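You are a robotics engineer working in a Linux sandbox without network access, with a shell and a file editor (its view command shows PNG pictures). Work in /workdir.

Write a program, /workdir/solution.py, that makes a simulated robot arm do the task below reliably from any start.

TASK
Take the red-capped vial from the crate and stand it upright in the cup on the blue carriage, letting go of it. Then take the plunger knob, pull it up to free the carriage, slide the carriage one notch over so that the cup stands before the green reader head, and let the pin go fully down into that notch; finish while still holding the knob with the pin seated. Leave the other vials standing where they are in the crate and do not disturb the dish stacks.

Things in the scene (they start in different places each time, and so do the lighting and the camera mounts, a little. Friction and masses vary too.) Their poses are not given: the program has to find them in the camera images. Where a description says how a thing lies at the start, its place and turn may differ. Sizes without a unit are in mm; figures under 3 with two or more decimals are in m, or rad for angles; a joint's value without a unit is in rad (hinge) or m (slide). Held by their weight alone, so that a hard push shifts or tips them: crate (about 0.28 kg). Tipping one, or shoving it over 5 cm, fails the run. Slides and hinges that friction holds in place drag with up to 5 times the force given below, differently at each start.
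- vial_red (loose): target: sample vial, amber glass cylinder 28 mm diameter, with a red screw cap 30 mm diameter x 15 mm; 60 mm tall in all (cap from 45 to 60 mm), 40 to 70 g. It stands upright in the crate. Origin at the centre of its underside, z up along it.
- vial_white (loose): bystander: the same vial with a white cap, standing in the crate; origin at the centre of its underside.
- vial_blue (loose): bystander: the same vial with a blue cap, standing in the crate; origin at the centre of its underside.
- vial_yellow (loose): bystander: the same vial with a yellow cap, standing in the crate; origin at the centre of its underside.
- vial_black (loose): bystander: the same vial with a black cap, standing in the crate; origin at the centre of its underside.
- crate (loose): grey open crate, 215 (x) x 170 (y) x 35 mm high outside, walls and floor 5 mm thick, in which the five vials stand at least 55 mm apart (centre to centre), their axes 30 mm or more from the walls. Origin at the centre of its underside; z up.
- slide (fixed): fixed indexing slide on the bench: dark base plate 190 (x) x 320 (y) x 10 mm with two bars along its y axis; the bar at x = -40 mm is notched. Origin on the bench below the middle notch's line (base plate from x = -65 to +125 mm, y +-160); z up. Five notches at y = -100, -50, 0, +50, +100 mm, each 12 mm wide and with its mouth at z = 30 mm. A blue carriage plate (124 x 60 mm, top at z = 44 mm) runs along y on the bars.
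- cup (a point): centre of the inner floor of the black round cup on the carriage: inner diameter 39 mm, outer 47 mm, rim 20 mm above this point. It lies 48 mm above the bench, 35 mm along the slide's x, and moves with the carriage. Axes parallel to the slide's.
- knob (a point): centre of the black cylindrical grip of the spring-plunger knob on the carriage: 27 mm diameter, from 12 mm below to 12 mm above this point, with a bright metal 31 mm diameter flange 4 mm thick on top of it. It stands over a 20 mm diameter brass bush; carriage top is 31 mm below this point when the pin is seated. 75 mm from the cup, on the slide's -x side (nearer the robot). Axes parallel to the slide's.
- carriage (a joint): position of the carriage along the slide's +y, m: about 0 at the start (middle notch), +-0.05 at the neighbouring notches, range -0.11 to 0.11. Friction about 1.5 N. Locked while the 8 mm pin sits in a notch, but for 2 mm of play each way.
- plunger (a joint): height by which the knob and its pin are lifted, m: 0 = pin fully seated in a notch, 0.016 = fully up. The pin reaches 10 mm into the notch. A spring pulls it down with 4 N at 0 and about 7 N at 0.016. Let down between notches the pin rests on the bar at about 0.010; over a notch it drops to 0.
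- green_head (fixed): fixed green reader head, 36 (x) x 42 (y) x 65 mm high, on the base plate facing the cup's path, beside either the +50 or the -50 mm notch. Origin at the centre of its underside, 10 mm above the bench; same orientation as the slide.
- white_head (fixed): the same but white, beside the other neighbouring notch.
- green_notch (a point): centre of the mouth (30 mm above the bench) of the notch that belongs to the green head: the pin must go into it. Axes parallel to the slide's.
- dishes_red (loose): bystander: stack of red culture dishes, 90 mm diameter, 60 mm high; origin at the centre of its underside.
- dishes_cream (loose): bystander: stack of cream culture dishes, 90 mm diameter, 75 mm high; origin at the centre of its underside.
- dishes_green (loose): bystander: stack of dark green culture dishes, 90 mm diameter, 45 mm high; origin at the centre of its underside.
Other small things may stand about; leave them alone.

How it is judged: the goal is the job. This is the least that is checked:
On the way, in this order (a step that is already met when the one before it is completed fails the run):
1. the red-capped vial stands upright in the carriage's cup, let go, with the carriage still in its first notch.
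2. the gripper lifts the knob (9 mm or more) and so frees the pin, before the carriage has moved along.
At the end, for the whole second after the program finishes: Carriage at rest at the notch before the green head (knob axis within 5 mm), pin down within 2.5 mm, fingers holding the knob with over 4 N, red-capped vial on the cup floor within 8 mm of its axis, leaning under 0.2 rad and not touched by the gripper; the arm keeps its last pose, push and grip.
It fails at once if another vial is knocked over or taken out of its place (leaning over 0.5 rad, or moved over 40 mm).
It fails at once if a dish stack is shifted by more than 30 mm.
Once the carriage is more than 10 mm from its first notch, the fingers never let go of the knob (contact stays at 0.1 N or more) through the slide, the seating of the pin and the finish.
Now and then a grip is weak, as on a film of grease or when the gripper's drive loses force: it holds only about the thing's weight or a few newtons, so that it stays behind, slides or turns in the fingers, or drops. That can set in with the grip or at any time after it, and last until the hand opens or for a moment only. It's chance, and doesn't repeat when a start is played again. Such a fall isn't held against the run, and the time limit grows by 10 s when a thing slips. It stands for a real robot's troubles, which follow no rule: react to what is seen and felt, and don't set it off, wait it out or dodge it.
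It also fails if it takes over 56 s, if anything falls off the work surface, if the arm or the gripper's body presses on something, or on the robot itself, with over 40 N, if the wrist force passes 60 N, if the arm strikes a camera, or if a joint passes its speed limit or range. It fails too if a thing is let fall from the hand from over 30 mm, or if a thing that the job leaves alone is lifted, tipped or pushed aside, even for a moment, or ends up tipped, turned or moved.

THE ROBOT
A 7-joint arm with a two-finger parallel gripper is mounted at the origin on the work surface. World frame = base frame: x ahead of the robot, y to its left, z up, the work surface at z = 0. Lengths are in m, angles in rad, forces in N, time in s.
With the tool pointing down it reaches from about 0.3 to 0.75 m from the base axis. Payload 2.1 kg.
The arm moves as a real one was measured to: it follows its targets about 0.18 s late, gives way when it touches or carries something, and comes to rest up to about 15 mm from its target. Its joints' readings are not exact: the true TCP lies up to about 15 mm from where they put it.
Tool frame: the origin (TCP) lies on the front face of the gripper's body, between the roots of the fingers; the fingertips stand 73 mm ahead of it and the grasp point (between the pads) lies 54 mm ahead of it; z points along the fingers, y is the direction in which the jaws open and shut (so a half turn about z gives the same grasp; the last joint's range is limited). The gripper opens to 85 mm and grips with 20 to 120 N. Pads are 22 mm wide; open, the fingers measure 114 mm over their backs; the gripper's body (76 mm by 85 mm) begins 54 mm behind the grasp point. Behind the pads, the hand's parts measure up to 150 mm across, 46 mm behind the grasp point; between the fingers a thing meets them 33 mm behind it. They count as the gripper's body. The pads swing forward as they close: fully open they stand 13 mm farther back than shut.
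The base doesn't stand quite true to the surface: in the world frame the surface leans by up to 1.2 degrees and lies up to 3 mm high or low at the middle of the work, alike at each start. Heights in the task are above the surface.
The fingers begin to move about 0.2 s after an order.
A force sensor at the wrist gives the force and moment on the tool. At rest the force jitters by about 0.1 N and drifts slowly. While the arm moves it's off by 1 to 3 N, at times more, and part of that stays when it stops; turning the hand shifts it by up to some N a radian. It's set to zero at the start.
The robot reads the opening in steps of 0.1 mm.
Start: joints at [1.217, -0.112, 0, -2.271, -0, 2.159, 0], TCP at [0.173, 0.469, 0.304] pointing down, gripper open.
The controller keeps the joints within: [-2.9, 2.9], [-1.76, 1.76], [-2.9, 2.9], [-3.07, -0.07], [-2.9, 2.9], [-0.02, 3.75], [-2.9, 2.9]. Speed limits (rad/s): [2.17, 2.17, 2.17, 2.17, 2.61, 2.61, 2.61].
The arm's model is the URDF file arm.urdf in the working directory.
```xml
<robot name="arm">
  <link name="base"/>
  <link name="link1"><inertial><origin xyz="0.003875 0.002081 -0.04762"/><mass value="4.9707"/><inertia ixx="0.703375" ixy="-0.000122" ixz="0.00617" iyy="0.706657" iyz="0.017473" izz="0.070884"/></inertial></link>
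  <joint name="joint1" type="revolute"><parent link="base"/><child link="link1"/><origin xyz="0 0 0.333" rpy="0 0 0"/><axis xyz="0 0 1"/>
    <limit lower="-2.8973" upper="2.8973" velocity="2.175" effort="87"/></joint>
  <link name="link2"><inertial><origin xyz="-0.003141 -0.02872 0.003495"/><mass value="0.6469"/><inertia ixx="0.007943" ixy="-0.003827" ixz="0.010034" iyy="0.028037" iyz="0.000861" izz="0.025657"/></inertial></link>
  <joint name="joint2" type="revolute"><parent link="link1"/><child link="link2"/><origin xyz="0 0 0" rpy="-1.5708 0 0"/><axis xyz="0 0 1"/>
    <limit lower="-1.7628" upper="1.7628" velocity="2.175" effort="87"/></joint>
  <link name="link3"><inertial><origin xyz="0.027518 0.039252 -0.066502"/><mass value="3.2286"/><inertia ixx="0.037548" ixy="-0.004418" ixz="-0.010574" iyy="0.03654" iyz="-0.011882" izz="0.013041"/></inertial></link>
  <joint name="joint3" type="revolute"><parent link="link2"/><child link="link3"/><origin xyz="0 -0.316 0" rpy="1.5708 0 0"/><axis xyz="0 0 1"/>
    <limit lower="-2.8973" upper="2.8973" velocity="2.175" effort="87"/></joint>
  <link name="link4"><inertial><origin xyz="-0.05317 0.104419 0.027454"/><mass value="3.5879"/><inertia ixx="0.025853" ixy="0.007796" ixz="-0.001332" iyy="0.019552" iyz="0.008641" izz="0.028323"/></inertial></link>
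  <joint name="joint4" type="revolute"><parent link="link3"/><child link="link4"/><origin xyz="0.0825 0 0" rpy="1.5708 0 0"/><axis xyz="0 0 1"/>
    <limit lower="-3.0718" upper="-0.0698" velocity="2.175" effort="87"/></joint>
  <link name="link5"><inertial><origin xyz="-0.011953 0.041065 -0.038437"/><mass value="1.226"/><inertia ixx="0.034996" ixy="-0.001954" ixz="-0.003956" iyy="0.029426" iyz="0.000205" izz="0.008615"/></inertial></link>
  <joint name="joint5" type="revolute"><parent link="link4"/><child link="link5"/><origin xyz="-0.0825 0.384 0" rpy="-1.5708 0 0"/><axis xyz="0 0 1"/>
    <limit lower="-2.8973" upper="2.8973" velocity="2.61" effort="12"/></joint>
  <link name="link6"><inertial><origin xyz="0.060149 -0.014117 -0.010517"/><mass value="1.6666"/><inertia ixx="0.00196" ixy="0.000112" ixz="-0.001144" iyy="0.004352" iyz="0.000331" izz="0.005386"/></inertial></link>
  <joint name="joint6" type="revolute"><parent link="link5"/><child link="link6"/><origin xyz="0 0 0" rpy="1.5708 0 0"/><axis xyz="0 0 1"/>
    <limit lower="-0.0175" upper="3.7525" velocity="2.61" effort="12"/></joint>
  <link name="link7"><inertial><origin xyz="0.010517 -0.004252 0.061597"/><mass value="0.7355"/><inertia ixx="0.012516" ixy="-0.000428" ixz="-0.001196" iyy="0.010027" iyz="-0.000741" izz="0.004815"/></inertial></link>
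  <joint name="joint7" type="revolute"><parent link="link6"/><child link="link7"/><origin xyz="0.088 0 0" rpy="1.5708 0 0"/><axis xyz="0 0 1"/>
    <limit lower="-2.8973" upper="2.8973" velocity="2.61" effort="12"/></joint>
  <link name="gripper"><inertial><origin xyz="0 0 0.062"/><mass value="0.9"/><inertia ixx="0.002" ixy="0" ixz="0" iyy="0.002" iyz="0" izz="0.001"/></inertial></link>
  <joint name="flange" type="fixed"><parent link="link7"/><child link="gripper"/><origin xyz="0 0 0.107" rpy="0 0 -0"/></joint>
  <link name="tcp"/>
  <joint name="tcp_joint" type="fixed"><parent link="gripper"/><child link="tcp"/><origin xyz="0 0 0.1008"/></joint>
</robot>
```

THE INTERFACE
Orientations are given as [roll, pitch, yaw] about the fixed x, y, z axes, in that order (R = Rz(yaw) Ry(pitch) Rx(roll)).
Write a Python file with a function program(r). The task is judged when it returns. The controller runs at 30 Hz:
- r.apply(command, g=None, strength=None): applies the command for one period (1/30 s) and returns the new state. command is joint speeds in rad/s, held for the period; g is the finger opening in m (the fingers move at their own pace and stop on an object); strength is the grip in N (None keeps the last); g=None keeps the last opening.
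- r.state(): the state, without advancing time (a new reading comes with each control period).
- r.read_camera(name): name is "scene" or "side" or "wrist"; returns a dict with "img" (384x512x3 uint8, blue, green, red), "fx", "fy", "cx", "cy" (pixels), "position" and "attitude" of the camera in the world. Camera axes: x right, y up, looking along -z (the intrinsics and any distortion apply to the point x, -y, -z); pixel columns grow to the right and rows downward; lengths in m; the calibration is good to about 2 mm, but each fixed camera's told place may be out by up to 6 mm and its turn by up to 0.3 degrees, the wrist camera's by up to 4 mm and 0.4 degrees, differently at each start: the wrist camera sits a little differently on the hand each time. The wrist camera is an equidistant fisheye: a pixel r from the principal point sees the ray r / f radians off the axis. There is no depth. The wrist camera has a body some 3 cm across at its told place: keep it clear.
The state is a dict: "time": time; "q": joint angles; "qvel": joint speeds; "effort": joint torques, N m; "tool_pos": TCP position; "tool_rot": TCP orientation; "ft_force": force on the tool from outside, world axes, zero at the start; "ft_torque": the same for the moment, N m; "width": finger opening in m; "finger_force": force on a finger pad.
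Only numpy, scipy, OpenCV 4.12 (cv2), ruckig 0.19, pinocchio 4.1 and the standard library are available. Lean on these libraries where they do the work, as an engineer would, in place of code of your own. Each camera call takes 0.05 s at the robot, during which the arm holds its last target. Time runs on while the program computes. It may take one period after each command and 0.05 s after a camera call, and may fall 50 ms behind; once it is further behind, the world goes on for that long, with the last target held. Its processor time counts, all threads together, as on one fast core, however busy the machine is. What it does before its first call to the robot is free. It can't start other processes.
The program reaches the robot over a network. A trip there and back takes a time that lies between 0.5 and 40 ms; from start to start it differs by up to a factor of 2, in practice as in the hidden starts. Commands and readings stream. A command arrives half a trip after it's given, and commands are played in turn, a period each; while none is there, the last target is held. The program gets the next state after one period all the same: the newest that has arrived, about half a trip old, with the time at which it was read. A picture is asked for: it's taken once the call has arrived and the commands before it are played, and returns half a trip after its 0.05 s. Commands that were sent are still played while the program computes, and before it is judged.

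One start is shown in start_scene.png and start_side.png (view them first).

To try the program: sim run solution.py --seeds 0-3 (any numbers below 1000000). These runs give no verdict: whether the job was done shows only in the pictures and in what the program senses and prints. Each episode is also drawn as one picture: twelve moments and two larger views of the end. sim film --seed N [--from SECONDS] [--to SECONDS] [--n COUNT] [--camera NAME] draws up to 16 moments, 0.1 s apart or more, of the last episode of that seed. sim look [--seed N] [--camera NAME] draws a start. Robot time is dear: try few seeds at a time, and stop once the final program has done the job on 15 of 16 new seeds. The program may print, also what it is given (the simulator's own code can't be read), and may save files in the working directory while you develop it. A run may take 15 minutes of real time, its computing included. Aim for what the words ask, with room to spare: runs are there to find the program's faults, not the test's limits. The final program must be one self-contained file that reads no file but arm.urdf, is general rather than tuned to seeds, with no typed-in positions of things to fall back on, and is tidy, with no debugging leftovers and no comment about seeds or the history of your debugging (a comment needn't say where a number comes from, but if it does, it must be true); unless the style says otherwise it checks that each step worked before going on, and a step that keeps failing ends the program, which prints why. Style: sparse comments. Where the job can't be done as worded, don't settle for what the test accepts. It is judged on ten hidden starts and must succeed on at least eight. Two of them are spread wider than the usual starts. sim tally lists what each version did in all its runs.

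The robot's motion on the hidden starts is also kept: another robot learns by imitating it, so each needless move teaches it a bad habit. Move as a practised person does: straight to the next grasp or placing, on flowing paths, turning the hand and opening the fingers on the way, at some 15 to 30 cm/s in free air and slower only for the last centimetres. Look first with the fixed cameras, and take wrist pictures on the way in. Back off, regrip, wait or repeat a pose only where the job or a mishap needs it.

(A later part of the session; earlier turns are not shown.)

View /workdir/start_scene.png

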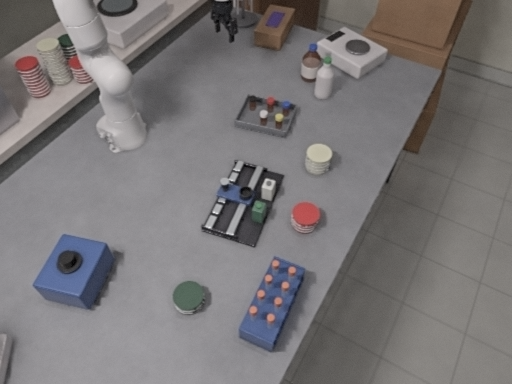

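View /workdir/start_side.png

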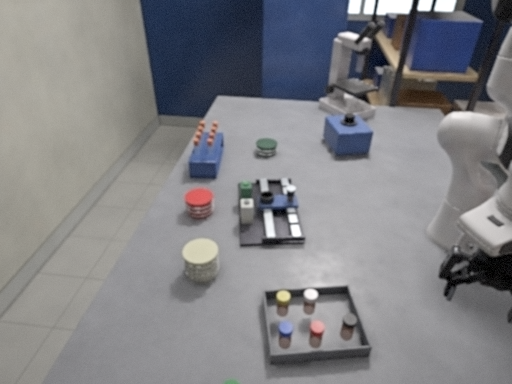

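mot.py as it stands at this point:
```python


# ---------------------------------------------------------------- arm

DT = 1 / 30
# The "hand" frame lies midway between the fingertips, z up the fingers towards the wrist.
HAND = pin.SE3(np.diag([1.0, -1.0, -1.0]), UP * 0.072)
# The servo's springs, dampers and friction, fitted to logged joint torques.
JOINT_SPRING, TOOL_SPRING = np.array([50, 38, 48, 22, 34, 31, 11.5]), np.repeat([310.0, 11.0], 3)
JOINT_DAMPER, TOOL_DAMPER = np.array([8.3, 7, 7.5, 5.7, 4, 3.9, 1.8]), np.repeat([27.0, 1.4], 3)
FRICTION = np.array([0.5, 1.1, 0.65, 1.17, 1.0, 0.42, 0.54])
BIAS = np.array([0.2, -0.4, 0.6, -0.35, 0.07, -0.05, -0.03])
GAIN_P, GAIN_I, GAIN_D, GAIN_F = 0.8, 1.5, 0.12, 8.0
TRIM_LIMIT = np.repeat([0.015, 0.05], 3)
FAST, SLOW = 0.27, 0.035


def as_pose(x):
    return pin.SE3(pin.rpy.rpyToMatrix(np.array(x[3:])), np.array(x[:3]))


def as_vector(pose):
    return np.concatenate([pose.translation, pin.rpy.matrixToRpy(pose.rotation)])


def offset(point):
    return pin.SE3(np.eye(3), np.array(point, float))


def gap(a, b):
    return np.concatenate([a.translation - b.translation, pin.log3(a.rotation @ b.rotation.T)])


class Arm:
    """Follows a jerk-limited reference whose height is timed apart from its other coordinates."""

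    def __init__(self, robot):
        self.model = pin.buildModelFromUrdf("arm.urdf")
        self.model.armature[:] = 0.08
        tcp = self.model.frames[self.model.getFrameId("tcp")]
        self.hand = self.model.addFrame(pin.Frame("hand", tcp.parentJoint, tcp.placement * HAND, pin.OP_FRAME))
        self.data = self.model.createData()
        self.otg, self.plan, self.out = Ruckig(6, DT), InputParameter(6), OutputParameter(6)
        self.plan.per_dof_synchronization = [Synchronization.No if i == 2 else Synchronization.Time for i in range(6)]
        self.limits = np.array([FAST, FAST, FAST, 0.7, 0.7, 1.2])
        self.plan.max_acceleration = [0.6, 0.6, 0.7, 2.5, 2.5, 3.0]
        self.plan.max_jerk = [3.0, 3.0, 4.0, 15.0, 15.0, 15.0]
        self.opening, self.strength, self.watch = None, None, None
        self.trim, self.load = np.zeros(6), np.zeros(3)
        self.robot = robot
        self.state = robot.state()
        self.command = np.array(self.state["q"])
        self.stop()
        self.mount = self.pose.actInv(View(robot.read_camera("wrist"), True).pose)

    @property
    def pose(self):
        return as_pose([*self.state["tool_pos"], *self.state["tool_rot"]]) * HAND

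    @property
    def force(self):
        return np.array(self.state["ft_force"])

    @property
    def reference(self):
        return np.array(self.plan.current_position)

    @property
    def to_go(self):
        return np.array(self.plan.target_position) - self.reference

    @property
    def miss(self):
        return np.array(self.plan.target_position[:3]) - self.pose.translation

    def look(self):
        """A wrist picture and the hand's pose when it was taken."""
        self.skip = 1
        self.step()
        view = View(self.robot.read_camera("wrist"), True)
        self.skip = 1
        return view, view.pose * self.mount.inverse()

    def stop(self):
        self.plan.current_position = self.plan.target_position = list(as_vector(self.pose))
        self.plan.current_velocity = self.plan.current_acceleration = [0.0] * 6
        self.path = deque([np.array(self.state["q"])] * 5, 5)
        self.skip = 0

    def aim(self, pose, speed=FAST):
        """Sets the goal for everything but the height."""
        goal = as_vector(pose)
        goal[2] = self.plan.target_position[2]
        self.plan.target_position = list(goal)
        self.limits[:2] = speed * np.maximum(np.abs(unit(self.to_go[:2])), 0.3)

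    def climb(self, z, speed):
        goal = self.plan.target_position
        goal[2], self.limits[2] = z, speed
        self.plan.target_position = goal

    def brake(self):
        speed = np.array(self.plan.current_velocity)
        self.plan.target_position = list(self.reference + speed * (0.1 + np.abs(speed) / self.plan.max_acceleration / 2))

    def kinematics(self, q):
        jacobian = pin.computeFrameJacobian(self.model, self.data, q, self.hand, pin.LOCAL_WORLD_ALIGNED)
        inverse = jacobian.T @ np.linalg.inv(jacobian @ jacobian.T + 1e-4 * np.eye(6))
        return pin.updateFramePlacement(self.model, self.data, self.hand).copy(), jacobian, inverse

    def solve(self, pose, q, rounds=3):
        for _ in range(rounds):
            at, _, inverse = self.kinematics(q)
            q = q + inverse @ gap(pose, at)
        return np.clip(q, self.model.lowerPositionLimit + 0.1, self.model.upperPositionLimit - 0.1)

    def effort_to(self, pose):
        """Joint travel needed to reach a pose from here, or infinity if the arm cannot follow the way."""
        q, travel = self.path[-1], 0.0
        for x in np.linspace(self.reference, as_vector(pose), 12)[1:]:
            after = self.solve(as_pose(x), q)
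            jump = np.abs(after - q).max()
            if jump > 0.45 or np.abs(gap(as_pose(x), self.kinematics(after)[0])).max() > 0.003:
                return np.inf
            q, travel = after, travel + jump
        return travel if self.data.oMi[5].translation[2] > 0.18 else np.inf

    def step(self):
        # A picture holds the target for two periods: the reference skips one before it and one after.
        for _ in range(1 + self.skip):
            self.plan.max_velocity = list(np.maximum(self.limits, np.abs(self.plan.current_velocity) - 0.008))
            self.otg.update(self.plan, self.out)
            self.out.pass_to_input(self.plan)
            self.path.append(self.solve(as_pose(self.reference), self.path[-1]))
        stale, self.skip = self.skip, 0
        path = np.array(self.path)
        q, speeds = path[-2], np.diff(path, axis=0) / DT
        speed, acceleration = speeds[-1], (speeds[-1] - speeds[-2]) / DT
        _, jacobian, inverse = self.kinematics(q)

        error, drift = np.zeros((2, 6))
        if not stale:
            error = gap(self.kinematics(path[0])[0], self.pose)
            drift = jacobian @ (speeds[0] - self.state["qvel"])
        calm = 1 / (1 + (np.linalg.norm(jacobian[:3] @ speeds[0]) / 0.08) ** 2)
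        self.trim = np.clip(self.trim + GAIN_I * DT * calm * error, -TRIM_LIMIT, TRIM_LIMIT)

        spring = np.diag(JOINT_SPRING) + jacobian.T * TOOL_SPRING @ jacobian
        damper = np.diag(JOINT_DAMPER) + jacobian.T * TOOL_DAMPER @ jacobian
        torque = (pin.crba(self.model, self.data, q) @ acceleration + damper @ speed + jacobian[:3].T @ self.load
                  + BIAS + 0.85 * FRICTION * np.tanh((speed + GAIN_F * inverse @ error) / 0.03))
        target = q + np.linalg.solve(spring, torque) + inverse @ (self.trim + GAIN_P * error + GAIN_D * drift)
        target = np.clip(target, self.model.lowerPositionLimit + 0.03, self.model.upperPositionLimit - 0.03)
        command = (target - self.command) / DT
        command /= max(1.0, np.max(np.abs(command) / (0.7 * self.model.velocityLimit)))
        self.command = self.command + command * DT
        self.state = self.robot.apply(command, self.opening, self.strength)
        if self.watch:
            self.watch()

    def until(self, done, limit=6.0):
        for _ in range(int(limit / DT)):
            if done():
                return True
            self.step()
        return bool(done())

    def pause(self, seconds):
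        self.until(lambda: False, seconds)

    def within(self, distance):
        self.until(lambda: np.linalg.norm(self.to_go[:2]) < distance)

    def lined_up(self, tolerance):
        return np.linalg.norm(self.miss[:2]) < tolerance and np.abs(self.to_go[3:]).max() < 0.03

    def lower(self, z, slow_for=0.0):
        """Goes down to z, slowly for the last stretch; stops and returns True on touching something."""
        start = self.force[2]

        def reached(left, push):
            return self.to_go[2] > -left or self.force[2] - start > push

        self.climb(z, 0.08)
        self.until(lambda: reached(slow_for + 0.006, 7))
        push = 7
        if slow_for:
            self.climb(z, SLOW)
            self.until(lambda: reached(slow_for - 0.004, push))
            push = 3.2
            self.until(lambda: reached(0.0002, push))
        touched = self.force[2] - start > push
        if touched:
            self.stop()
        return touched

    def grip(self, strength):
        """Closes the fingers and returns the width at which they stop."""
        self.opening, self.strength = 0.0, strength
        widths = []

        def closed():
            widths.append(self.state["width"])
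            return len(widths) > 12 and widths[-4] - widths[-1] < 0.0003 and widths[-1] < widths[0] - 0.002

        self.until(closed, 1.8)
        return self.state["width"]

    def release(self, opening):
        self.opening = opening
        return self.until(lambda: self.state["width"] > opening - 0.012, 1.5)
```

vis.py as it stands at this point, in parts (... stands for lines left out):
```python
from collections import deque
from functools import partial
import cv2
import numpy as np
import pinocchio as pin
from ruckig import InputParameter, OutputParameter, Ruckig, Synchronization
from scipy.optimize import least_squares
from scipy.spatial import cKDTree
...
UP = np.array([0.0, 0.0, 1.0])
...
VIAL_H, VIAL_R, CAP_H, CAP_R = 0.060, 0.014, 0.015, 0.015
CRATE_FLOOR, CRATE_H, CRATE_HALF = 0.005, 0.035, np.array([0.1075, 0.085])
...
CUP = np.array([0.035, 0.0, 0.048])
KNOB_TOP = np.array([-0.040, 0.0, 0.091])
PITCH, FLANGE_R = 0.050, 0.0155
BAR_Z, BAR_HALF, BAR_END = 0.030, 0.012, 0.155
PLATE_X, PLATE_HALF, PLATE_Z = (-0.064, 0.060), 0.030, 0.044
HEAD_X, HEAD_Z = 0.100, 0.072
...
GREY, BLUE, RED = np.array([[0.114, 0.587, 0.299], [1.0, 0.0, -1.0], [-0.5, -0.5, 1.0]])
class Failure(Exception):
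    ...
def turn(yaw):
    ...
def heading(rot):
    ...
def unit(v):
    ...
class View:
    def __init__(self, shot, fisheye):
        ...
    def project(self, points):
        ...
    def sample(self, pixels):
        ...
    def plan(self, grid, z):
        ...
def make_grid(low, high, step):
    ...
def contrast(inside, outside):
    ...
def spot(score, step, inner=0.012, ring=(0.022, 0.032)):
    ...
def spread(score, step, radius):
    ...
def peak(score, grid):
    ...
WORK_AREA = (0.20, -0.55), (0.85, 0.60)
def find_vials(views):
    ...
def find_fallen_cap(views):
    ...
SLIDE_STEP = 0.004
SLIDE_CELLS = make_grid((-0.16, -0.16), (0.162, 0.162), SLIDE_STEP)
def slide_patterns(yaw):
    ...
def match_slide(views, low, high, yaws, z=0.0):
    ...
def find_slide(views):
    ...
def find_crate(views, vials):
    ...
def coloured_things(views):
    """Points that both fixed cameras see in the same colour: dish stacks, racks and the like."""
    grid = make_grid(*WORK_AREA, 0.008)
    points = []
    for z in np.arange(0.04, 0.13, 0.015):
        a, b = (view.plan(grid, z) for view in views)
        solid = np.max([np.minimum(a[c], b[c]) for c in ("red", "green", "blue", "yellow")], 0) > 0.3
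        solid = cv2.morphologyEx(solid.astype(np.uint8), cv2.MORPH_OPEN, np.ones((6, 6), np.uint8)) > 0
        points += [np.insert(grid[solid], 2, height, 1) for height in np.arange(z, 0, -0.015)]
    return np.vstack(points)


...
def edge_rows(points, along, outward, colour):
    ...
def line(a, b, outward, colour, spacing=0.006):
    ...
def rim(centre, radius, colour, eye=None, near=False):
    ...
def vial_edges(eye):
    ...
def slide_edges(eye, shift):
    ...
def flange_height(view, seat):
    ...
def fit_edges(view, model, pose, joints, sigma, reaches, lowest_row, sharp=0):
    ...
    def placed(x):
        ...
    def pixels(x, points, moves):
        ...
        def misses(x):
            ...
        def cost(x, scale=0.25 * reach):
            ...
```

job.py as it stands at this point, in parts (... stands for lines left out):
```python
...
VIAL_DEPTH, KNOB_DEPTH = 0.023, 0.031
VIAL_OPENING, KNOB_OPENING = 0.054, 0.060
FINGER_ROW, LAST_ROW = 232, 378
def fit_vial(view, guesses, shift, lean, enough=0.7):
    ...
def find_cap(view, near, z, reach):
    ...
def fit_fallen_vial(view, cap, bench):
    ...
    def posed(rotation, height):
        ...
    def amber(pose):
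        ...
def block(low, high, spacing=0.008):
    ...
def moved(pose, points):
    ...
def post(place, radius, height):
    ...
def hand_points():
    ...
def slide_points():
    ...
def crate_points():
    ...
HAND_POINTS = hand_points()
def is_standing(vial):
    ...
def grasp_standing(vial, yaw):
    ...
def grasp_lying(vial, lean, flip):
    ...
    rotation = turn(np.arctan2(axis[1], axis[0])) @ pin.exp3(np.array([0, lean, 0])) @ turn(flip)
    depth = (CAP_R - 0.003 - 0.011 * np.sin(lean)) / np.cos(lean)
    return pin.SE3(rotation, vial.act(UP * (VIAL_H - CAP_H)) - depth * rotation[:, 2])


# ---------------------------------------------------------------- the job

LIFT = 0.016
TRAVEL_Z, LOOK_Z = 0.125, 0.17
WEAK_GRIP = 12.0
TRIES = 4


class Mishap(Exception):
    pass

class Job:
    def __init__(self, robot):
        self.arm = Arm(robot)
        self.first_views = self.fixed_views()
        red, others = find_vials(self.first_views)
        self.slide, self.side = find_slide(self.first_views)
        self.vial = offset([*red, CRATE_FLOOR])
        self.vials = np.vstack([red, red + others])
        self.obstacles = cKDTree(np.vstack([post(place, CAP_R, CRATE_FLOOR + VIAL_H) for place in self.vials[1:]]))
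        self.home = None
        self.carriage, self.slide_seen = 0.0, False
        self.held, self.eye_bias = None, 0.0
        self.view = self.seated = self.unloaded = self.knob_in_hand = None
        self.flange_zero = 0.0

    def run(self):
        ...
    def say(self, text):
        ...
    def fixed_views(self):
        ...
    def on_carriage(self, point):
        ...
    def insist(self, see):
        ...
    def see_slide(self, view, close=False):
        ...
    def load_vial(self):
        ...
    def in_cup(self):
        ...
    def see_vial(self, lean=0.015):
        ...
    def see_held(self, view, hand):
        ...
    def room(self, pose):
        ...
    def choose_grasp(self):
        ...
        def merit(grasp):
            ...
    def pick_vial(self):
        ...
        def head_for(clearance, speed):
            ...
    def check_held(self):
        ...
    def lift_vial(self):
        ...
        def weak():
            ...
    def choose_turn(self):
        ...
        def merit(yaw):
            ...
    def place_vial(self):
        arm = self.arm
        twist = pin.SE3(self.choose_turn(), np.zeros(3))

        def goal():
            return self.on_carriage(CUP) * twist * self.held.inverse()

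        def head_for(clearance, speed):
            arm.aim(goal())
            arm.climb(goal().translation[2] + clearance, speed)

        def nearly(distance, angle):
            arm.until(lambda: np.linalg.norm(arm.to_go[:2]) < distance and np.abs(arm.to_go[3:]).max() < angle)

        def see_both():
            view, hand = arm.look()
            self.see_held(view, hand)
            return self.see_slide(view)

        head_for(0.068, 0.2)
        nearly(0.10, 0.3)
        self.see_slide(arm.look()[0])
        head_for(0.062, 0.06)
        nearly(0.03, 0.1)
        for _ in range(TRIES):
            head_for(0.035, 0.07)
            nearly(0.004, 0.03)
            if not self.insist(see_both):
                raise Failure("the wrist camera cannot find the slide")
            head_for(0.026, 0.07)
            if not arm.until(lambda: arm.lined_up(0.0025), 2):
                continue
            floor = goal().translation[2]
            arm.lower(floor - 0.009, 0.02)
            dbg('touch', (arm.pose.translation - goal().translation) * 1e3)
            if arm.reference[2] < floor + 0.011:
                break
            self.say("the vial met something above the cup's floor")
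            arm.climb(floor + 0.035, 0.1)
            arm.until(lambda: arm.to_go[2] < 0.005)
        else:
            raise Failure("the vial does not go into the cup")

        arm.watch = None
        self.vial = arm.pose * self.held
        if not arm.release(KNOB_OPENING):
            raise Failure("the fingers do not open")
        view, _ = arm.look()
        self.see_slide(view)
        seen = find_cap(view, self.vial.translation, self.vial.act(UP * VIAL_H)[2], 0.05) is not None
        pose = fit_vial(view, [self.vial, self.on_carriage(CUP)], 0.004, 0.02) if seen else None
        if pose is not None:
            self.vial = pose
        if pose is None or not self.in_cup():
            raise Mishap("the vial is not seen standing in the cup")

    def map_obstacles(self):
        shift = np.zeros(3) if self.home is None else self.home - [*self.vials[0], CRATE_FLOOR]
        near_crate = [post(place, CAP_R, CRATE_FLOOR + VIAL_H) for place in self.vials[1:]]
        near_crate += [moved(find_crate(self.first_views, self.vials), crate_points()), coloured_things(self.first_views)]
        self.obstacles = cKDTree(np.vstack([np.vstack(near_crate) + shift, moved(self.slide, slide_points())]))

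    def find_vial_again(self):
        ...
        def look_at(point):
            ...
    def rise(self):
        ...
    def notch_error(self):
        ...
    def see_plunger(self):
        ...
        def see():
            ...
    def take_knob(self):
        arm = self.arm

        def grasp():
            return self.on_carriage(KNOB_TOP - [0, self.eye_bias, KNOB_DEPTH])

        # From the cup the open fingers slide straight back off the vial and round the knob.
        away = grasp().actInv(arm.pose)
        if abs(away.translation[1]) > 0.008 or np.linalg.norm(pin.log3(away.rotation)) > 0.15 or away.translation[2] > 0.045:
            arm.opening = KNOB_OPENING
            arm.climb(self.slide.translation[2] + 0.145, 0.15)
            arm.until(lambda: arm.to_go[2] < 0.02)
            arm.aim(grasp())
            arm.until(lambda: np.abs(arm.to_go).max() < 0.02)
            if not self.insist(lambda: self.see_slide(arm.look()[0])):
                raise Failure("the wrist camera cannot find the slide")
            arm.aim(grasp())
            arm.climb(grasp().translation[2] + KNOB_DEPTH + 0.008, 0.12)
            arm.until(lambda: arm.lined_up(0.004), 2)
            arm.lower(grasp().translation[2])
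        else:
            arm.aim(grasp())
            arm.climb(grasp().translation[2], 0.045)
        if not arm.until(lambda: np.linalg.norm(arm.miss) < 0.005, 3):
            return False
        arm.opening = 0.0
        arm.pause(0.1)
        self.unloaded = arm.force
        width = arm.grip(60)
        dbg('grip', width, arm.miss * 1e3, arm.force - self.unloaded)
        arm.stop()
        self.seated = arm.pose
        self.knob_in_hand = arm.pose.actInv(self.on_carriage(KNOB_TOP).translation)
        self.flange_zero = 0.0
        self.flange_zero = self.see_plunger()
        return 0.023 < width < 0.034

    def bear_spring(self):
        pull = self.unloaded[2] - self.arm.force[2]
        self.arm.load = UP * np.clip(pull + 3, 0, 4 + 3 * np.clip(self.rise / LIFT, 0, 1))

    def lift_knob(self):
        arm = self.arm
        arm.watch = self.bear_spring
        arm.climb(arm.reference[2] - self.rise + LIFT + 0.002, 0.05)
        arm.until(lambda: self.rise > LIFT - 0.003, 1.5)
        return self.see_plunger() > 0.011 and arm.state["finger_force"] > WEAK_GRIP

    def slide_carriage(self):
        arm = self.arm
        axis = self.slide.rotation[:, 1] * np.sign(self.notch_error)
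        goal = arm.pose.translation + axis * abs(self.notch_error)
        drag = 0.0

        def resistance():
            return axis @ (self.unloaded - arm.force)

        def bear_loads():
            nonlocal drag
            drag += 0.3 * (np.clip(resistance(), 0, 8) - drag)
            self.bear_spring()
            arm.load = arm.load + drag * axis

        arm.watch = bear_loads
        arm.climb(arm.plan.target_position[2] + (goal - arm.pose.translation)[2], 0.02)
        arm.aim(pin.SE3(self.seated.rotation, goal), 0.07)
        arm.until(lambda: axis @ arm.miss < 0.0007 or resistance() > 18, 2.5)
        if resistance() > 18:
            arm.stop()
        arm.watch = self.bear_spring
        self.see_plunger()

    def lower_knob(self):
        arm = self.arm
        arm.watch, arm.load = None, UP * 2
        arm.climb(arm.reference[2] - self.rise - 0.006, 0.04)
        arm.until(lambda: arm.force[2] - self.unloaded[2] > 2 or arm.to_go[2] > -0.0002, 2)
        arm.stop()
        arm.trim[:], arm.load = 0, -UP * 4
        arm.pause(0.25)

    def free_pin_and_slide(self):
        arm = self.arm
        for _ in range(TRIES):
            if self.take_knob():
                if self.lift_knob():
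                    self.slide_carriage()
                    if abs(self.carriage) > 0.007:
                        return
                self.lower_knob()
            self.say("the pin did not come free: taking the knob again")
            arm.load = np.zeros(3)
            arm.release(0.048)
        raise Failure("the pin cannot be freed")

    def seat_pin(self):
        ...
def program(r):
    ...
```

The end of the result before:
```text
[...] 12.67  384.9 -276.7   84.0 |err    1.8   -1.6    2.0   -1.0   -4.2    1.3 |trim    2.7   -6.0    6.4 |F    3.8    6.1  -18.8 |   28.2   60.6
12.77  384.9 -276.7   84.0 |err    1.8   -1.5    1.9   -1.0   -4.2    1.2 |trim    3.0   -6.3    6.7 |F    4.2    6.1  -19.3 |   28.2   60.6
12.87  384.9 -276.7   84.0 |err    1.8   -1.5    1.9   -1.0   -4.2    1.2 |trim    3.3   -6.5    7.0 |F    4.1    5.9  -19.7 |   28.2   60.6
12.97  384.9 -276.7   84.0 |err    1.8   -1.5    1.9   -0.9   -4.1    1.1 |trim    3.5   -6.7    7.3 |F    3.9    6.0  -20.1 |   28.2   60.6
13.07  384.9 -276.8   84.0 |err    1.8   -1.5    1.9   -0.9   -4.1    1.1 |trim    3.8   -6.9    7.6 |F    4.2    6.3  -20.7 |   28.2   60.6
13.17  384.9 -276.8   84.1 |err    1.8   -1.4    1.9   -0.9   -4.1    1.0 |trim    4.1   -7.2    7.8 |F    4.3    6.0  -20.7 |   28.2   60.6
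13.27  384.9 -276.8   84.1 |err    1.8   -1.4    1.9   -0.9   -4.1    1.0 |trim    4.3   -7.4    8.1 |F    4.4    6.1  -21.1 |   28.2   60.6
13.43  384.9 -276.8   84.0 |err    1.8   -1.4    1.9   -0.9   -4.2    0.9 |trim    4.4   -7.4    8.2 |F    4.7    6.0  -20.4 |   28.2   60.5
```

```bash
cd /workdir; python3 - <<'E'
s=open('mot.py').read()
s=s.replace("self.trim, self.load = np.zeros(6), np.zeros(3)","self.trim, self.load, self.guided = np.zeros(6), np.zeros(3), False")
s=s.replace("        self.trim = np.clip(self.trim + GAIN_I","        if not self.guided:\n            self.trim = np.clip(self.trim + GAIN_I")
s=s.replace("return len(widths) > 12 and widths[-4] - widths[-1] < 0.0003 and widths[-1] < widths[0] - 0.002","return len(widths) > 8 and widths[-3] - widths[-1] < 0.0003 and widths[-1] < widths[0] - 0.002")
s=s.replace("self.climb(z, 0.08)","self.climb(z, 0.07)").replace("FAST, SLOW = 0.27, 0.035","FAST, SLOW = 0.27, 0.04")
open('mot.py','w').write(s)
s=open('vis.py').read()
s=s.replace('''np.minimum(a[c], b[c]) for c in ("red", "green", "blue", "yellow")], 0) > 0.3''','''np.minimum(spread(a[c], step, 0.012), spread(b[c], step, 0.012))
                        for c in ("red", "green", "blue", "yellow")], 0) > 0.4''').replace("    grid = make_grid(*WORK_AREA, 0.008)","    step = 0.008\n    grid = make_grid(*WORK_AREA, step)").replace("np.ones((6, 6), np.uint8)","np.ones((9, 9), np.uint8)")
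open('vis.py','w').write(s)
s=open('job.py').read()
s=s.replace("LIFT = 0.016","LIFT = 0.0145")
s=s.replace("self.rise / LIFT, 0, 1","self.rise / 0.016, 0, 1")
s=s.replace("self.rise + LIFT + 0.002, 0.05)\n        arm.until(lambda: self.rise > LIFT - 0.003, 1.5)","self.rise + LIFT, 0.05)\n        arm.until(lambda: self.rise > LIFT - 0.0025, 1.0)")
s=s.replace("self.flange_zero = 0.0\n\n    def run","self.flange_zero, self.drag = 0.0, 0.0\n\n    def run")
a=s.index("    def slide_carriage");b=s.index("    def lower_knob")
s=s[:a]+'''    def slide_carriage(self):
        arm = self.arm
        axis = self.slide.rotation[:, 1] * np.sign(self.notch_error)
        start, distance = arm.pose.translation, abs(self.notch_error)
        height = arm.plan.target_position[2] + distance * axis[2]

        def resistance():
            return axis @ (self.unloaded - arm.force)

        def left():
            return distance + GIVE * self.drag - axis @ (arm.pose.translation - start)

        def bear_loads():
            if left() > 0.008:
                self.drag += 0.3 * (np.clip(resistance(), 0, 8) - self.drag)
            self.bear_spring()
            arm.load = arm.load + self.drag * axis

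        def push_on(beyond, speed):
            arm.aim(pin.SE3(self.seated.rotation, start + axis * (distance + beyond)), speed)

        arm.watch = bear_loads
        arm.climb(height, 0.003)
        push_on(0, 0.07)
        arm.until(lambda: left() < 0.02 or resistance() > JAMMED, 1.5)
        push_on(GIVE * self.drag + 0.001, 0.07)
        if not arm.until(lambda: left() < 0.0008 or resistance() > JAMMED, 0.8):
            push_on(0.012, 0.01)
            arm.until(lambda: left() < 0.0008 or resistance() > JAMMED, 1.2)
        arm.stop()
        arm.climb(height, 0.02)
        arm.watch = self.bear_spring
        self.see_plunger()

'''+s[b:]
s=s.replace("WEAK_GRIP = 12.0","WEAK_GRIP, JAMMED = 12.0, 18.0\nGIVE = 0.00015  # m/N that the hand falls short of its joint readings under a side load")
s=s.replace("        arm.stop()\n        self.seated = arm.pose","        arm.stop()\n        arm.guided = True\n        self.seated = arm.pose")
s=s.replace("            arm.load = np.zeros(3)\n","            arm.load, arm.guided = np.zeros(3), False\n")
s=s.replace("nearly(0.10, 0.3)","nearly(0.075, 0.3)").replace("arm.lined_up(0.0025)","arm.lined_up(0.003)")
s=s.replace('''        near_crate += [moved(find_crate(self.first_views, self.vials), crate_points()), coloured_things(self.first_views)]
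''','''        things = coloured_things(self.first_views)
        things = things[np.linalg.norm((things - self.slide.translation)[:, :2], axis=1) > 0.13]
        things = things[np.linalg.norm(things[:, None, :2] - self.vials, axis=2).min(1) > 0.045]
        near_crate += [moved(find_crate(self.first_views, self.vials), crate_points()), things]
''')
open('job.py','w').write(s)
E
cat > drop.py <<'E'
_app=_R.apply
def _apply(s,c,g=None,strength=None):
    if not hasattr(s,'n'):
        s.n=None;s.left=5
    if s.n is None and s.log and s.log[-1]['finger_force']>20:
        s.n=len(s.log)+int(LO+(HI-LO)*((abs(s.pics[1]['position'][0])*1e7%100)/100))
    if s.n is not None and len(s.log)>=s.n and s.left>0:
        if s.left==5: dbg('FORCED DROP',_ARM[0].reference[:3]*1e3)
        s.left-=1;g=.034
    return _app(s,c,g,strength)
_R.apply=_apply
E
mk(){ cat vis.py mot.py job.py foot.py > dev.py; (cat dev.py; echo "LO,HI=$1,$2"; cat drop.py) > devdrop.py; }; declare -f mk > mk.sh; mk 25 60; sim run devdrop.py --seeds 3-5
```

```text
seed 3: ran (21.57 s, 0.16 s of it while the program computed)
  peaks (forces smoothed over 0.04 s; joint_speed as a share of its limit): {'wrist_N': 14.74, 'joint_speed': 0.46}
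  printed:
       2.03 vial [529.7 322.3  51.7] [ -7.4  14.4 999.9] 0.87
       2.50 vial [527.7 322.6  52.2] [ -8.3  21.2 999.7] 0.97
       3.70 grip 0.028560000000000002 [ 0.2  0.8 -1. ]
       3.70 held [  0.2   0.9 -38.    1.3  -0.4  -0. ]
       4.17 vial [526.6 325.4  85.5] [-12.4  19.3 999.7] 0.85
       4.17 held [ -1.    1.8 -36.2  -1.2  -2.8  -0. ]
       4.97 FORCED DROP [510.5 212.5 152.2]
      5.5 s  the vial slipped out of the fingers
       6.61 cap [0.5 0.2 0. ]
       7.78 cap [0.5 0.2 0. ]
       8.11 cap [0.5 0.2 0. ]
       8.11 vial [509.5 153.5  52.4] [-67.8  -3.2 997.7] 0.9
       8.11 vial [509.2 153.7  54.2] [-72.6  -4.5 997.3] 0.84
       8.11 vial [514.8 151.7  33.4] [ -27.9 -988.8 -146.5] 0.28
       8.11 vial [511.  154.5  47.8] [   1.2 -952.3 -305.2] 0.35
       8.11 vial [511.9 154.5  44. ] [-292.7 -864.7  408.1] 0.38
       8.11 vial [514.4 153.2  32.9] [-173.7 -943.2 -283.1] 0.3
       8.11 vial [512.4 154.8  38. ] [ 191.4 -897.9 -396.3] 0.36
       8.11 vial [509.7 155.2  49.4] [ 165.4 -915.7 -366.4] 0.34
      8.1 s  vial found standing
       8.11 in cup [ 65.2 376.8 -45.4   3.2 -67.8 -30.1]
       9.74 vial [508.3 155.5  48.7] [-28.   13.7 999.5] 0.97
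       10.07 vial [508.1 156.1  47.5] [-13.6  28.5 999.5] 0.97
       11.51 grip 0.028560000000000002 [ 0.   0.3 -1. ]
       11.51 held [  0.3   0.1 -38.    1.5   0.1   0. ]
       11.97 vial [507.  158.7  78.5] [-16.3  24.6 999.6] 0.85
       11.97 held [  2.5   1.9 -36.8  -0.2  -2.3  -0. ]
       13.64 slide [ 425.1 -231.     6.9  -30.5    8.5   65.3] [-0.9] 0.92
       14.15 vial [ 463.5 -222.9  155.5] [  8.6  24.6 999.7] 0.85
       14.15 held [  1.8   1.7 -35.8  -7.1  -2.3  -0. ]
       14.15 slide [ 423.  -230.5    6.4  -33.2    5.8   66.2] [-1.2] 0.96
       15.18 touch [ 0.   0.9 -2.7]
       15.58 slide [ 423.1 -228.9    6.4  -30.9    8.5   68.2] [-1.2] 1.0
       15.58 vial [ 459.6 -225.8  102.6] [  7.5  34.  999.4] 0.87
       15.58 in cup [ 0.8 -1.3 -1.5 -2.5  1.3 -3.3]
       15.58 in cup [ 0.8 -1.3 -1.5 -2.5  1.3 -3.3]
     15.6 s  vial stands in the cup
       16.98 grip 0.02835 [-0.3 -2.4 -0.2] [ 2.7  3.3 -3.4]
       17.02 slide [ 423.2 -226.1    6.   -28.1    8.2   68.1] [-2.] 1.0
       17.02 plunger -1.999999999999995 -0.0277513464779093 [ 2.6  3.4 -2.7] 59.57966923713684
       17.59 slide [ 423.4 -226.3    5.8  -26.1    7.8   69.3] [-1.7] 1.0
       17.59 plunger 12.50000000000001 12.519496673902903 [ 1.1 -0.8 -7.1] 59.46639060974121
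       19.32 slide [ 421.7 -227.3    5.4  -24.3    7.8   69.5] [-49.7] 1.0
       19.32 plunger 15.000000000000014 14.487065144647602 [-0.7  7.7 -7.8] 59.60520565509796
       20.19 slide [ 421.5 -226.4    5.3  -22.6    7.6   70.1] [-50.1] 1.0
       20.19 plunger 0.5000000000000004 -0.5428195843708583 [-3.6 -0.3  9.6] 60.631853342056274
     20.2 s  pin seated, carriage -50.1 mm from the middle notch, knob held with 61 N
    log 6038
seed 4: ran (28.81 s, 0.78 s of it while the program computed)
  peaks (forces smoothed over 0.04 s; joint_speed as a share of its limit): {'wrist_N': 46.52, 'joint_speed': 0.55}
  printed:
       2.17 vial [473.6 319.9  44.2] [ -8.8   8.3 999.9] 0.84
       2.73 vial [470.3 319.8  46.5] [-12.4  13.3 999.8] 0.9
       4.07 grip 0.028665 [-1.3  0.3 -0.9]
       4.07 held [ -1.4   0.1 -37.9   0.8   2.6  -0. ]
       4.53 vial [469.3 323.2  78.4] [ -9.1  16.6 999.8] 0.83
       4.53 held [ -2.8   1.2 -36.   -7.1   4.6  -0. ]
       5.17 FORCED DROP [487.8 254.3 152. ]
      5.7 s  the vial slipped out of the fingers
       6.78 cap [0.5 0.2 0. ]
       8.05 cap [0.5 0.2 0. ]
       8.38 cap [0.5 0.2 0. ]
       8.38 vial [534.4 235.4  21.1] [108.4  51.6 992.8] 0.58
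       8.38 vial [533.9 235.3  24.2] [103.   48.2 993.5] 0.61
       8.38 vial [540.9 238.2  17.9] [888.2 425.3 173.9] 0.67
       8.38 vial [540.9 238.3  18. ] [888.1 425.4 173.9] 0.66
       8.38 vial [541.  238.1  17.8] [890.2 421.5 173. ] 0.69
       8.38 vial [541.  238.1  18. ] [890.1 421.8 172.8] 0.69
       8.38 vial [540.9 238.3  18. ] [887.3 427.1 173.9] 0.67
       8.38 vial [540.8 238.3  18.1] [887.3 427.2 173.7] 0.67
      8.4 s  vial found lying
       8.38 in cup [-144.2  321.5  -38.8 -125.2 1395.6  585.2]
       8.38 {'lean': 0.8, 'flip': 0} 0.0004893539704558782 inf
       8.38 {'lean': 0.8, 'flip': 3.141592653589793} 0.0004893539704558761 inf
       8.38 {'lean': 0.6, 'flip': 0} 0.00030001357053624045 1.6580645485159633
       8.38 {'lean': 0.6, 'flip': 3.141592653589793} 0.0003000135705362414 inf
       8.38 {'lean': 0.4, 'flip': 0} 0.0011930151017804536 1.2818521419509863
       8.38 {'lean': 0.4, 'flip': 3.141592653589793} 0.0011930151017804536 inf
       8.38 {'lean': 0.25, 'flip': 0} 0.0009765782239398923 1.2773770989561783
       8.38 {'lean': 0.25, 'flip': 3.141592653589793} 0.0009765782239398934 inf
       8.38 {'lean': 0.6, 'flip': 0} 0.00030001357053624045 1.6580645485159633
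       9.40 vial [537.  235.9  14.8] [892.5 417.5 170.6] 0.58
       9.40 vial [537.  235.9  14.8] [892.6 417.4 170.3] 0.58
       10.03 vial [535.5 234.6  13.2] [910.6 384.7 151. ] 0.63
       10.03 vial [535.5 234.6  13.2] [910.6 385.1 149.8] 0.62
     12.1 s  the fingers met something on the way down
       13.99 cap [0.5 0.2 0. ]
       14.32 cap [0.5 0.2 0. ]
       14.32 vial [533.7 232.1  33.7] [-32.4 -24.1 999.2] 0.51
       14.32 vial [531.4 229.8  46.4] [ 13.2 -83.  996.5] 0.53
       14.32 vial [541.4 236.3  21.2] [903.1 376.6 206.5] 0.7
       14.32 vial [541.4 236.3  21.5] [902.7 377.2 206.7] 0.7
       14.32 vial [541.5 236.2  21.2] [904.6 372.4 207.1] 0.68
       14.32 vial [541.4 236.2  21.4] [904.4 373.2 206.9] 0.68
       14.32 vial [541.4 236.2  21.3] [903.6 375.6 205.9] 0.68
       14.32 vial [541.4 236.2  21.5] [903.7 375.1 206.4] 0.69
     14.3 s  vial found lying
       14.32 in cup [-144.6  321.9  -37.1   -2.5 1362.8  662.6]
       14.32 {'lean': 0.8, 'flip': 0} 0.0018973226521018327 inf
       14.32 {'lean': 0.8, 'flip': 3.141592653589793} 0.00189732265210183 inf
       14.32 {'lean': 0.6, 'flip': 0} 0.0010285219468569753 1.4870456817363804
       14.32 {'lean': 0.6, 'flip': 3.141592653589793} 0.0010285219468569753 inf
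       14.32 {'lean': 0.4, 'flip': 0} 0.0016798738711068142 0.8773414911880315
       14.32 {'lean': 0.4, 'flip': 3.141592653589793} 0.0016798738711068142 inf
       14.32 {'lean': 0.25, 'flip': 0} 0.0013641257635240082 0.6395176868088142
       14.32 {'lean': 0.25, 'flip': 3.141592653589793} 0.0013641257635240082 inf
       14.32 {'lean': 0.6, 'flip': 0} 0.0010285219468569753 1.4870456817363804
       15.34 vial [537.7 235.   17.1] [900.3 384.7 203.9] 0.66
       15.34 vial [537.7 235.   17.1] [900.3 384.6 203.9] 0.67
       16.01 vial [535.5 235.2  17.2] [899.7 387.6 200.6] 0.63
       16.01 vial [535.5 235.2  17.2] [899.6 387.8 200.8] 0.64
     16.3 s  the fingers met something on the way down
       18.09 cap [0.5 0.2 0. ]
       18.43 cap [0.5 0.2 0. ]
       18.43 vial [534.4 233.4  27.3] [ 13.   -6.7 999.9] 0.56
       18.43 vial [532.5 230.6  41.5] [-19.2 -71.6 997.3] 0.49
       18.43 vial [541.3 236.3  20.7] [901.4 380.8 206.1] 0.65
       18.43 vial [541.3 236.3  20.9] [901.6 380.  206.5] 0.65
       18.43 vial [541.4 236.3  20.5] [902.3 378.3 206.5] 0.62
       18.43 vial [541.3 236.2  20.9] [902.  378.5 207.5] 0.62
       18.43 vial [541.  236.9  20.8] [895.9 393.5 206. ] 0.64
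       18.43 vial [540.9 236.9  20.9] [895.6 394.3 205.9] 0.65
     18.4 s  vial found lying
       18.43 in cup [-144.6  321.6  -37.3   86.8 1362.6  773.4]
       18.43 {'lean': 0.8, 'flip': 0} 0.002091193760572667 inf
       18.43 {'lean': 0.8, 'flip': 3.141592653589793} 0.002091193760572665 inf
       18.43 {'lean': 0.6, 'flip': 0} 0.0011743643400408826 1.4894831782005642
       18.43 {'lean': 0.6, 'flip': 3.141592653589793} 0.0011743643400408826 inf
       18.43 {'lean': 0.4, 'flip': 0} 0.0011175914823686355 0.8807865671581956
       18.43 {'lean': 0.4, 'flip': 3.141592653589793} 0.0011175914823686355 inf
       18.43 {'lean': 0.25, 'flip': 0} 0.001148578268342127 0.6434865472271818
       18.43 {'lean': 0.25, 'flip': 3.141592653589793} 0.0011485782683421258 inf
       18.43 {'lean': 0.6, 'flip': 0} 0.0011743643400408826 1.4894831782005642
       19.42 vial [538.  234.6  15.1] [898.2 389.7 203.5] 0.7
       19.42 vial [538.  234.6  15. ] [898.2 389.8 203.4] 0.7
       20.08 vial [535.6 234.5  15.7] [907.9 370.4 196.5] 0.56
       20.08 vial [535.6 234.5  15.7] [907.9 370.4 196.5] 0.56
     20.7 s  the fingers met something on the way down
       22.53 cap [0.5 0.2 0. ]
       22.87 cap [0.5 0.2 0. ]
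       22.87 vial [533.8 231.9  34.4] [  11.5 -125.4  992. ] 0.43
       22.87 vial [532.  229.1  47.4] [-30.1 -72.3 996.9] 0.47
       22.87 vial [541.4 236.4  20.6] [900.5 387.6 197.2] 0.66
       22.87 vial [541.3 236.3  20.7] [900.7 387.2 197. ] 0.66
       22.87 vial [541.4 236.3  20.4] [902.1 383.7 197.2] 0.67
       22.87 vial [541.4 236.3  20.6] [902.1 383.8 197.2] 0.67
       22.87 vial [541.3 236.4  20.6] [899.7 389.4 197.1] 0.65
       22.87 vial [541.3 236.4  20.7] [900.  388.9 196.9] 0.65
     22.9 s  vial found lying
       22.87 in cup [-144.4  321.6  -37.5 -105.  1371.2  565. ]
       22.87 {'lean': 0.8, 'flip': 0} 0.0013046330426640254 inf
       22.87 {'lean': 0.8, 'flip': 3.141592653589793} 0.0013046330426640254 inf
       22.87 {'lean': 0.6, 'flip': 0} 0.0005844231093032448 1.4750091220857575
       22.87 {'lean': 0.6, 'flip': 3.141592653589793} 0.0005844231093032448 inf
       22.87 {'lean': 0.4, 'flip': 0} 0.0009941299129273679 0.8691835088646453
       22.87 {'lean': 0.4, 'flip': 3.141592653589793} 0.0009941299129273713 inf
       22.87 {'lean': 0.25, 'flip': 0} 0.0016423573821400033 0.6312839930916316
       22.87 {'lean': 0.25, 'flip': 3.141592653589793} 0.0016423573821400033 inf
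       22.87 {'lean': 0.6, 'flip': 0} 0.0005844231093032448 1.4750091220857575
       23.88 vial [537.9 234.6  15.5] [902.6 384.  194.5] 0.63
       23.88 vial [537.9 234.6  15.6] [902.8 383.6 194.6] 0.63
       24.54 vial [535.6 235.2  16.8] [900.4 395.2 182.1] 0.56
       24.54 vial [535.6 235.2  16.8] [900.3 395.1 182.6] 0.56
     25.1 s  the fingers met something on the way down
       27.00 cap [0.5 0.2 0. ]
       27.33 cap [0.5 0.2 0. ]
       27.33 vial [533.8 232.   32.7] [  33.8 -116.   992.7] 0.36
       27.33 vial [532.  229.6  45.4] [  21.9 -112.1  993.5] 0.51
       27.33 vial [541.3 236.1  21.1] [903.7 379.5 198. ] 0.7
       27.33 vial [541.3 236.1  21.3] [903.8 379.3 198.2] 0.67
       27.33 vial [541.3 236.1  20.9] [904.8 377.5 196.9] 0.68
       27.33 vial [540.5 236.7  12.8] [915.2 402.3  21. ] 0.84
       27.33 vial [541.3 236.2  21. ] [903.  380.9 198.6] 0.68
       27.33 vial [541.3 236.1  21.2] [903.3 380.5 198.4] 0.68
     27.3 s  vial found lying
       27.33 in cup [-145.8  320.6  -36.2 -111.4 1549.7  572.7]
    Stopped: the vial could not be stood in the cup
    log 2725
seed 5: ran (26.31 s, 0.21 s of it while the program computed)
  peaks (forces smoothed over 0.04 s; joint_speed as a share of its limit): {'wrist_N': 14.7, 'joint_speed': 0.69}
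  printed:
       2.10 vial [497.  284.   32.7] [   0.1    5.  1000. ] 0.8
       2.77 vial [487.4 284.1  48.6] [-10.4  17.7 999.8] 0.93
       3.93 grip 0.028665 [-0.6  0.9 -0.9]
       3.93 held [ -0.7   0.8 -37.9  -0.2   0.    0. ]
       4.40 vial [487.1 288.4  79.7] [-10.   22.5 999.7] 0.88
       4.40 held [ -1.3   2.5 -36.7  -6.9   2.   -0. ]
       5.07 FORCED DROP [519.8 210.6 152.7]
      5.6 s  the vial slipped out of the fingers
       6.68 cap None
       6.68 fixed cap [0.4 0.1 0. ]
       8.02 cap [0.4 0.1 0. ]
       8.35 cap [0.4 0.1 0. ]
       8.35 vial [364.7  86.   11.2] [ 48.4   6.2 998.8] 0.55
       8.35 vial [364.7  90.9  73.2] [ 30.9 131.2 990.9] 0.55
       8.35 vial [367.   88.6  11. ] [658.8 740.6 132.2] 0.72
       8.35 vial [367.1  88.5  10.8] [663.6 739.5 113.3] 0.7
       8.35 vial [367.   88.8  11.3] [652.1 740.3 163.7] 0.68
       8.35 vial [367.   88.7  11.9] [656.4 739.5 149.1] 0.7
       8.35 vial [366.9  88.8  11.4] [651.2 741.7 160.5] 0.69
       8.35 vial [367.   88.6  10.9] [661.3 740.9 117.4] 0.7
      8.3 s  vial found lying
       8.35 in cup [-283.3   72.4  -43.6   33.5 1438.1  997.6]
       8.35 {'lean': 0.8, 'flip': 0} 0.02 1.9159866544782567
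       8.35 {'lean': 0.8, 'flip': 3.141592653589793} 0.002075171507871291 inf
       8.35 {'lean': 0.6, 'flip': 0} 0.02 1.7270849794576772
       8.35 {'lean': 0.6, 'flip': 3.141592653589793} 0.013350641645083264 inf
       8.35 {'lean': 0.4, 'flip': 0} 0.02 1.65239089823485
       8.35 {'lean': 0.4, 'flip': 3.141592653589793} 0.02 inf
       8.35 {'lean': 0.25, 'flip': 0} 0.02 1.710725467294735
       8.35 {'lean': 0.25, 'flip': 3.141592653589793} 0.02 4.689930615107013
       8.35 {'lean': 0.8, 'flip': 0} 0.02 1.9159866544782567
       9.70 vial [359.1  85.2 -23.9] [666.5 735.8 120.1] 0.61
       9.70 vial [359.1  85.2 -24. ] [666.5 735.7 120.3] 0.61
       10.57 vial [364.   84.9   7. ] [662.2 748.8  26.7] 0.6
       10.57 vial [365.4  85.   12.7] [661.1 750.2  12.6] 0.62
       11.90 grip 0.028560000000000002 [-2.6  0.9  0.3]
       11.90 held [-32.6   2.5 -26.5   7.3 762.8  13.2]
       12.37 vial [365.1  88.3  47.1] [669.6 742.7   8.8] 0.78
       12.37 held [-34.7   2.7 -23.9  17.7 772.9  13.3]
       14.77 slide [ 579.3  -44.4    0.7  -19.4  -11.6 -110.9] [1.1] 0.94
       15.27 vial [568.3 -51.4 134.5] [239.2 -85.9 967.2] 0.88
       15.27 held [-35.8   2.9 -23.5  20.8 806.7  14.2]
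       15.27 slide [ 576.8  -42.7   -1.6  -17.4   -5.1 -109.2] [0.9] 0.88
       17.90 touch [ 0.1 -4.3 -2. ]
       18.30 slide [ 575.9  -41.1   -2.9  -14.     7.4 -110.4] [0.7] 0.67
       18.30 vial [615.3 -48.8  93.9] [ 18.1  -1.2 999.8] 0.62
       18.30 vial [615.3 -48.8  93.8] [ 23.6  -2.  999.7] 0.6
       18.30 in cup [   3.7   -4.7   -0.9    9.6   14.  -291.6]
       18.30 in cup [   3.7   -4.7   -0.9    9.6   14.  -291.6]
     18.3 s  vial stands in the cup
       20.27 slide [ 578.   -48.7    1.8  -20.5   -5.4 -113.1] [0.9] 1.0
       22.37 grip 0.028455 [ 0.8 -1.6 -1.1] [-2.1  0.9  4.6]
       22.40 slide [ 577.7  -46.8    2.2  -20.4   -5.6 -110.7] [0.6] 0.98
       22.40 plunger -2.9999999999999956 -0.009534828758296664 [-2.1  1.3  3.9] 59.123108983039856
       23.00 slide [ 577.8  -47.1    2.3  -20.4   -6.1 -111.6] [0.2] 1.0
       23.00 plunger 13.500000000000012 12.667472681686556 [ 1.  -1.5 -6.7] 59.460192918777466
       24.03 slide [ 579.   -46.7    3.1  -22.2   -6.8 -112.6] [52.1] 0.99
       24.03 plunger 14.500000000000012 15.16466371143118 [ 2.  -5.3 -7.2] 59.55826163291931
       24.37 slide [ 579.   -47.     3.   -22.8   -7.5 -112.4] [47.4] 0.99
       24.37 plunger 14.500000000000012 14.982170094549652 [ 1.5  3.8 -7.3] 59.75273609161377
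       24.93 slide [ 578.8  -46.7    2.9  -23.    -7.7 -112.9] [47.8] 1.0
       24.93 plunger 3.500000000000003 3.421705374083583 [ 4.7  0.8 -5.1] 60.07512867450714
     24.9 s  pin seated, carriage +47.8 mm from the middle notch, knob held with 60 N
    log 5126
seed 3 drawn, picture: /workdir/pics/film_21_3.png
seed 4 drawn, picture: /workdir/pics/film_21_4.png
seed 5 drawn, picture: /workdir/pics/film_21_5.png
3 run
```

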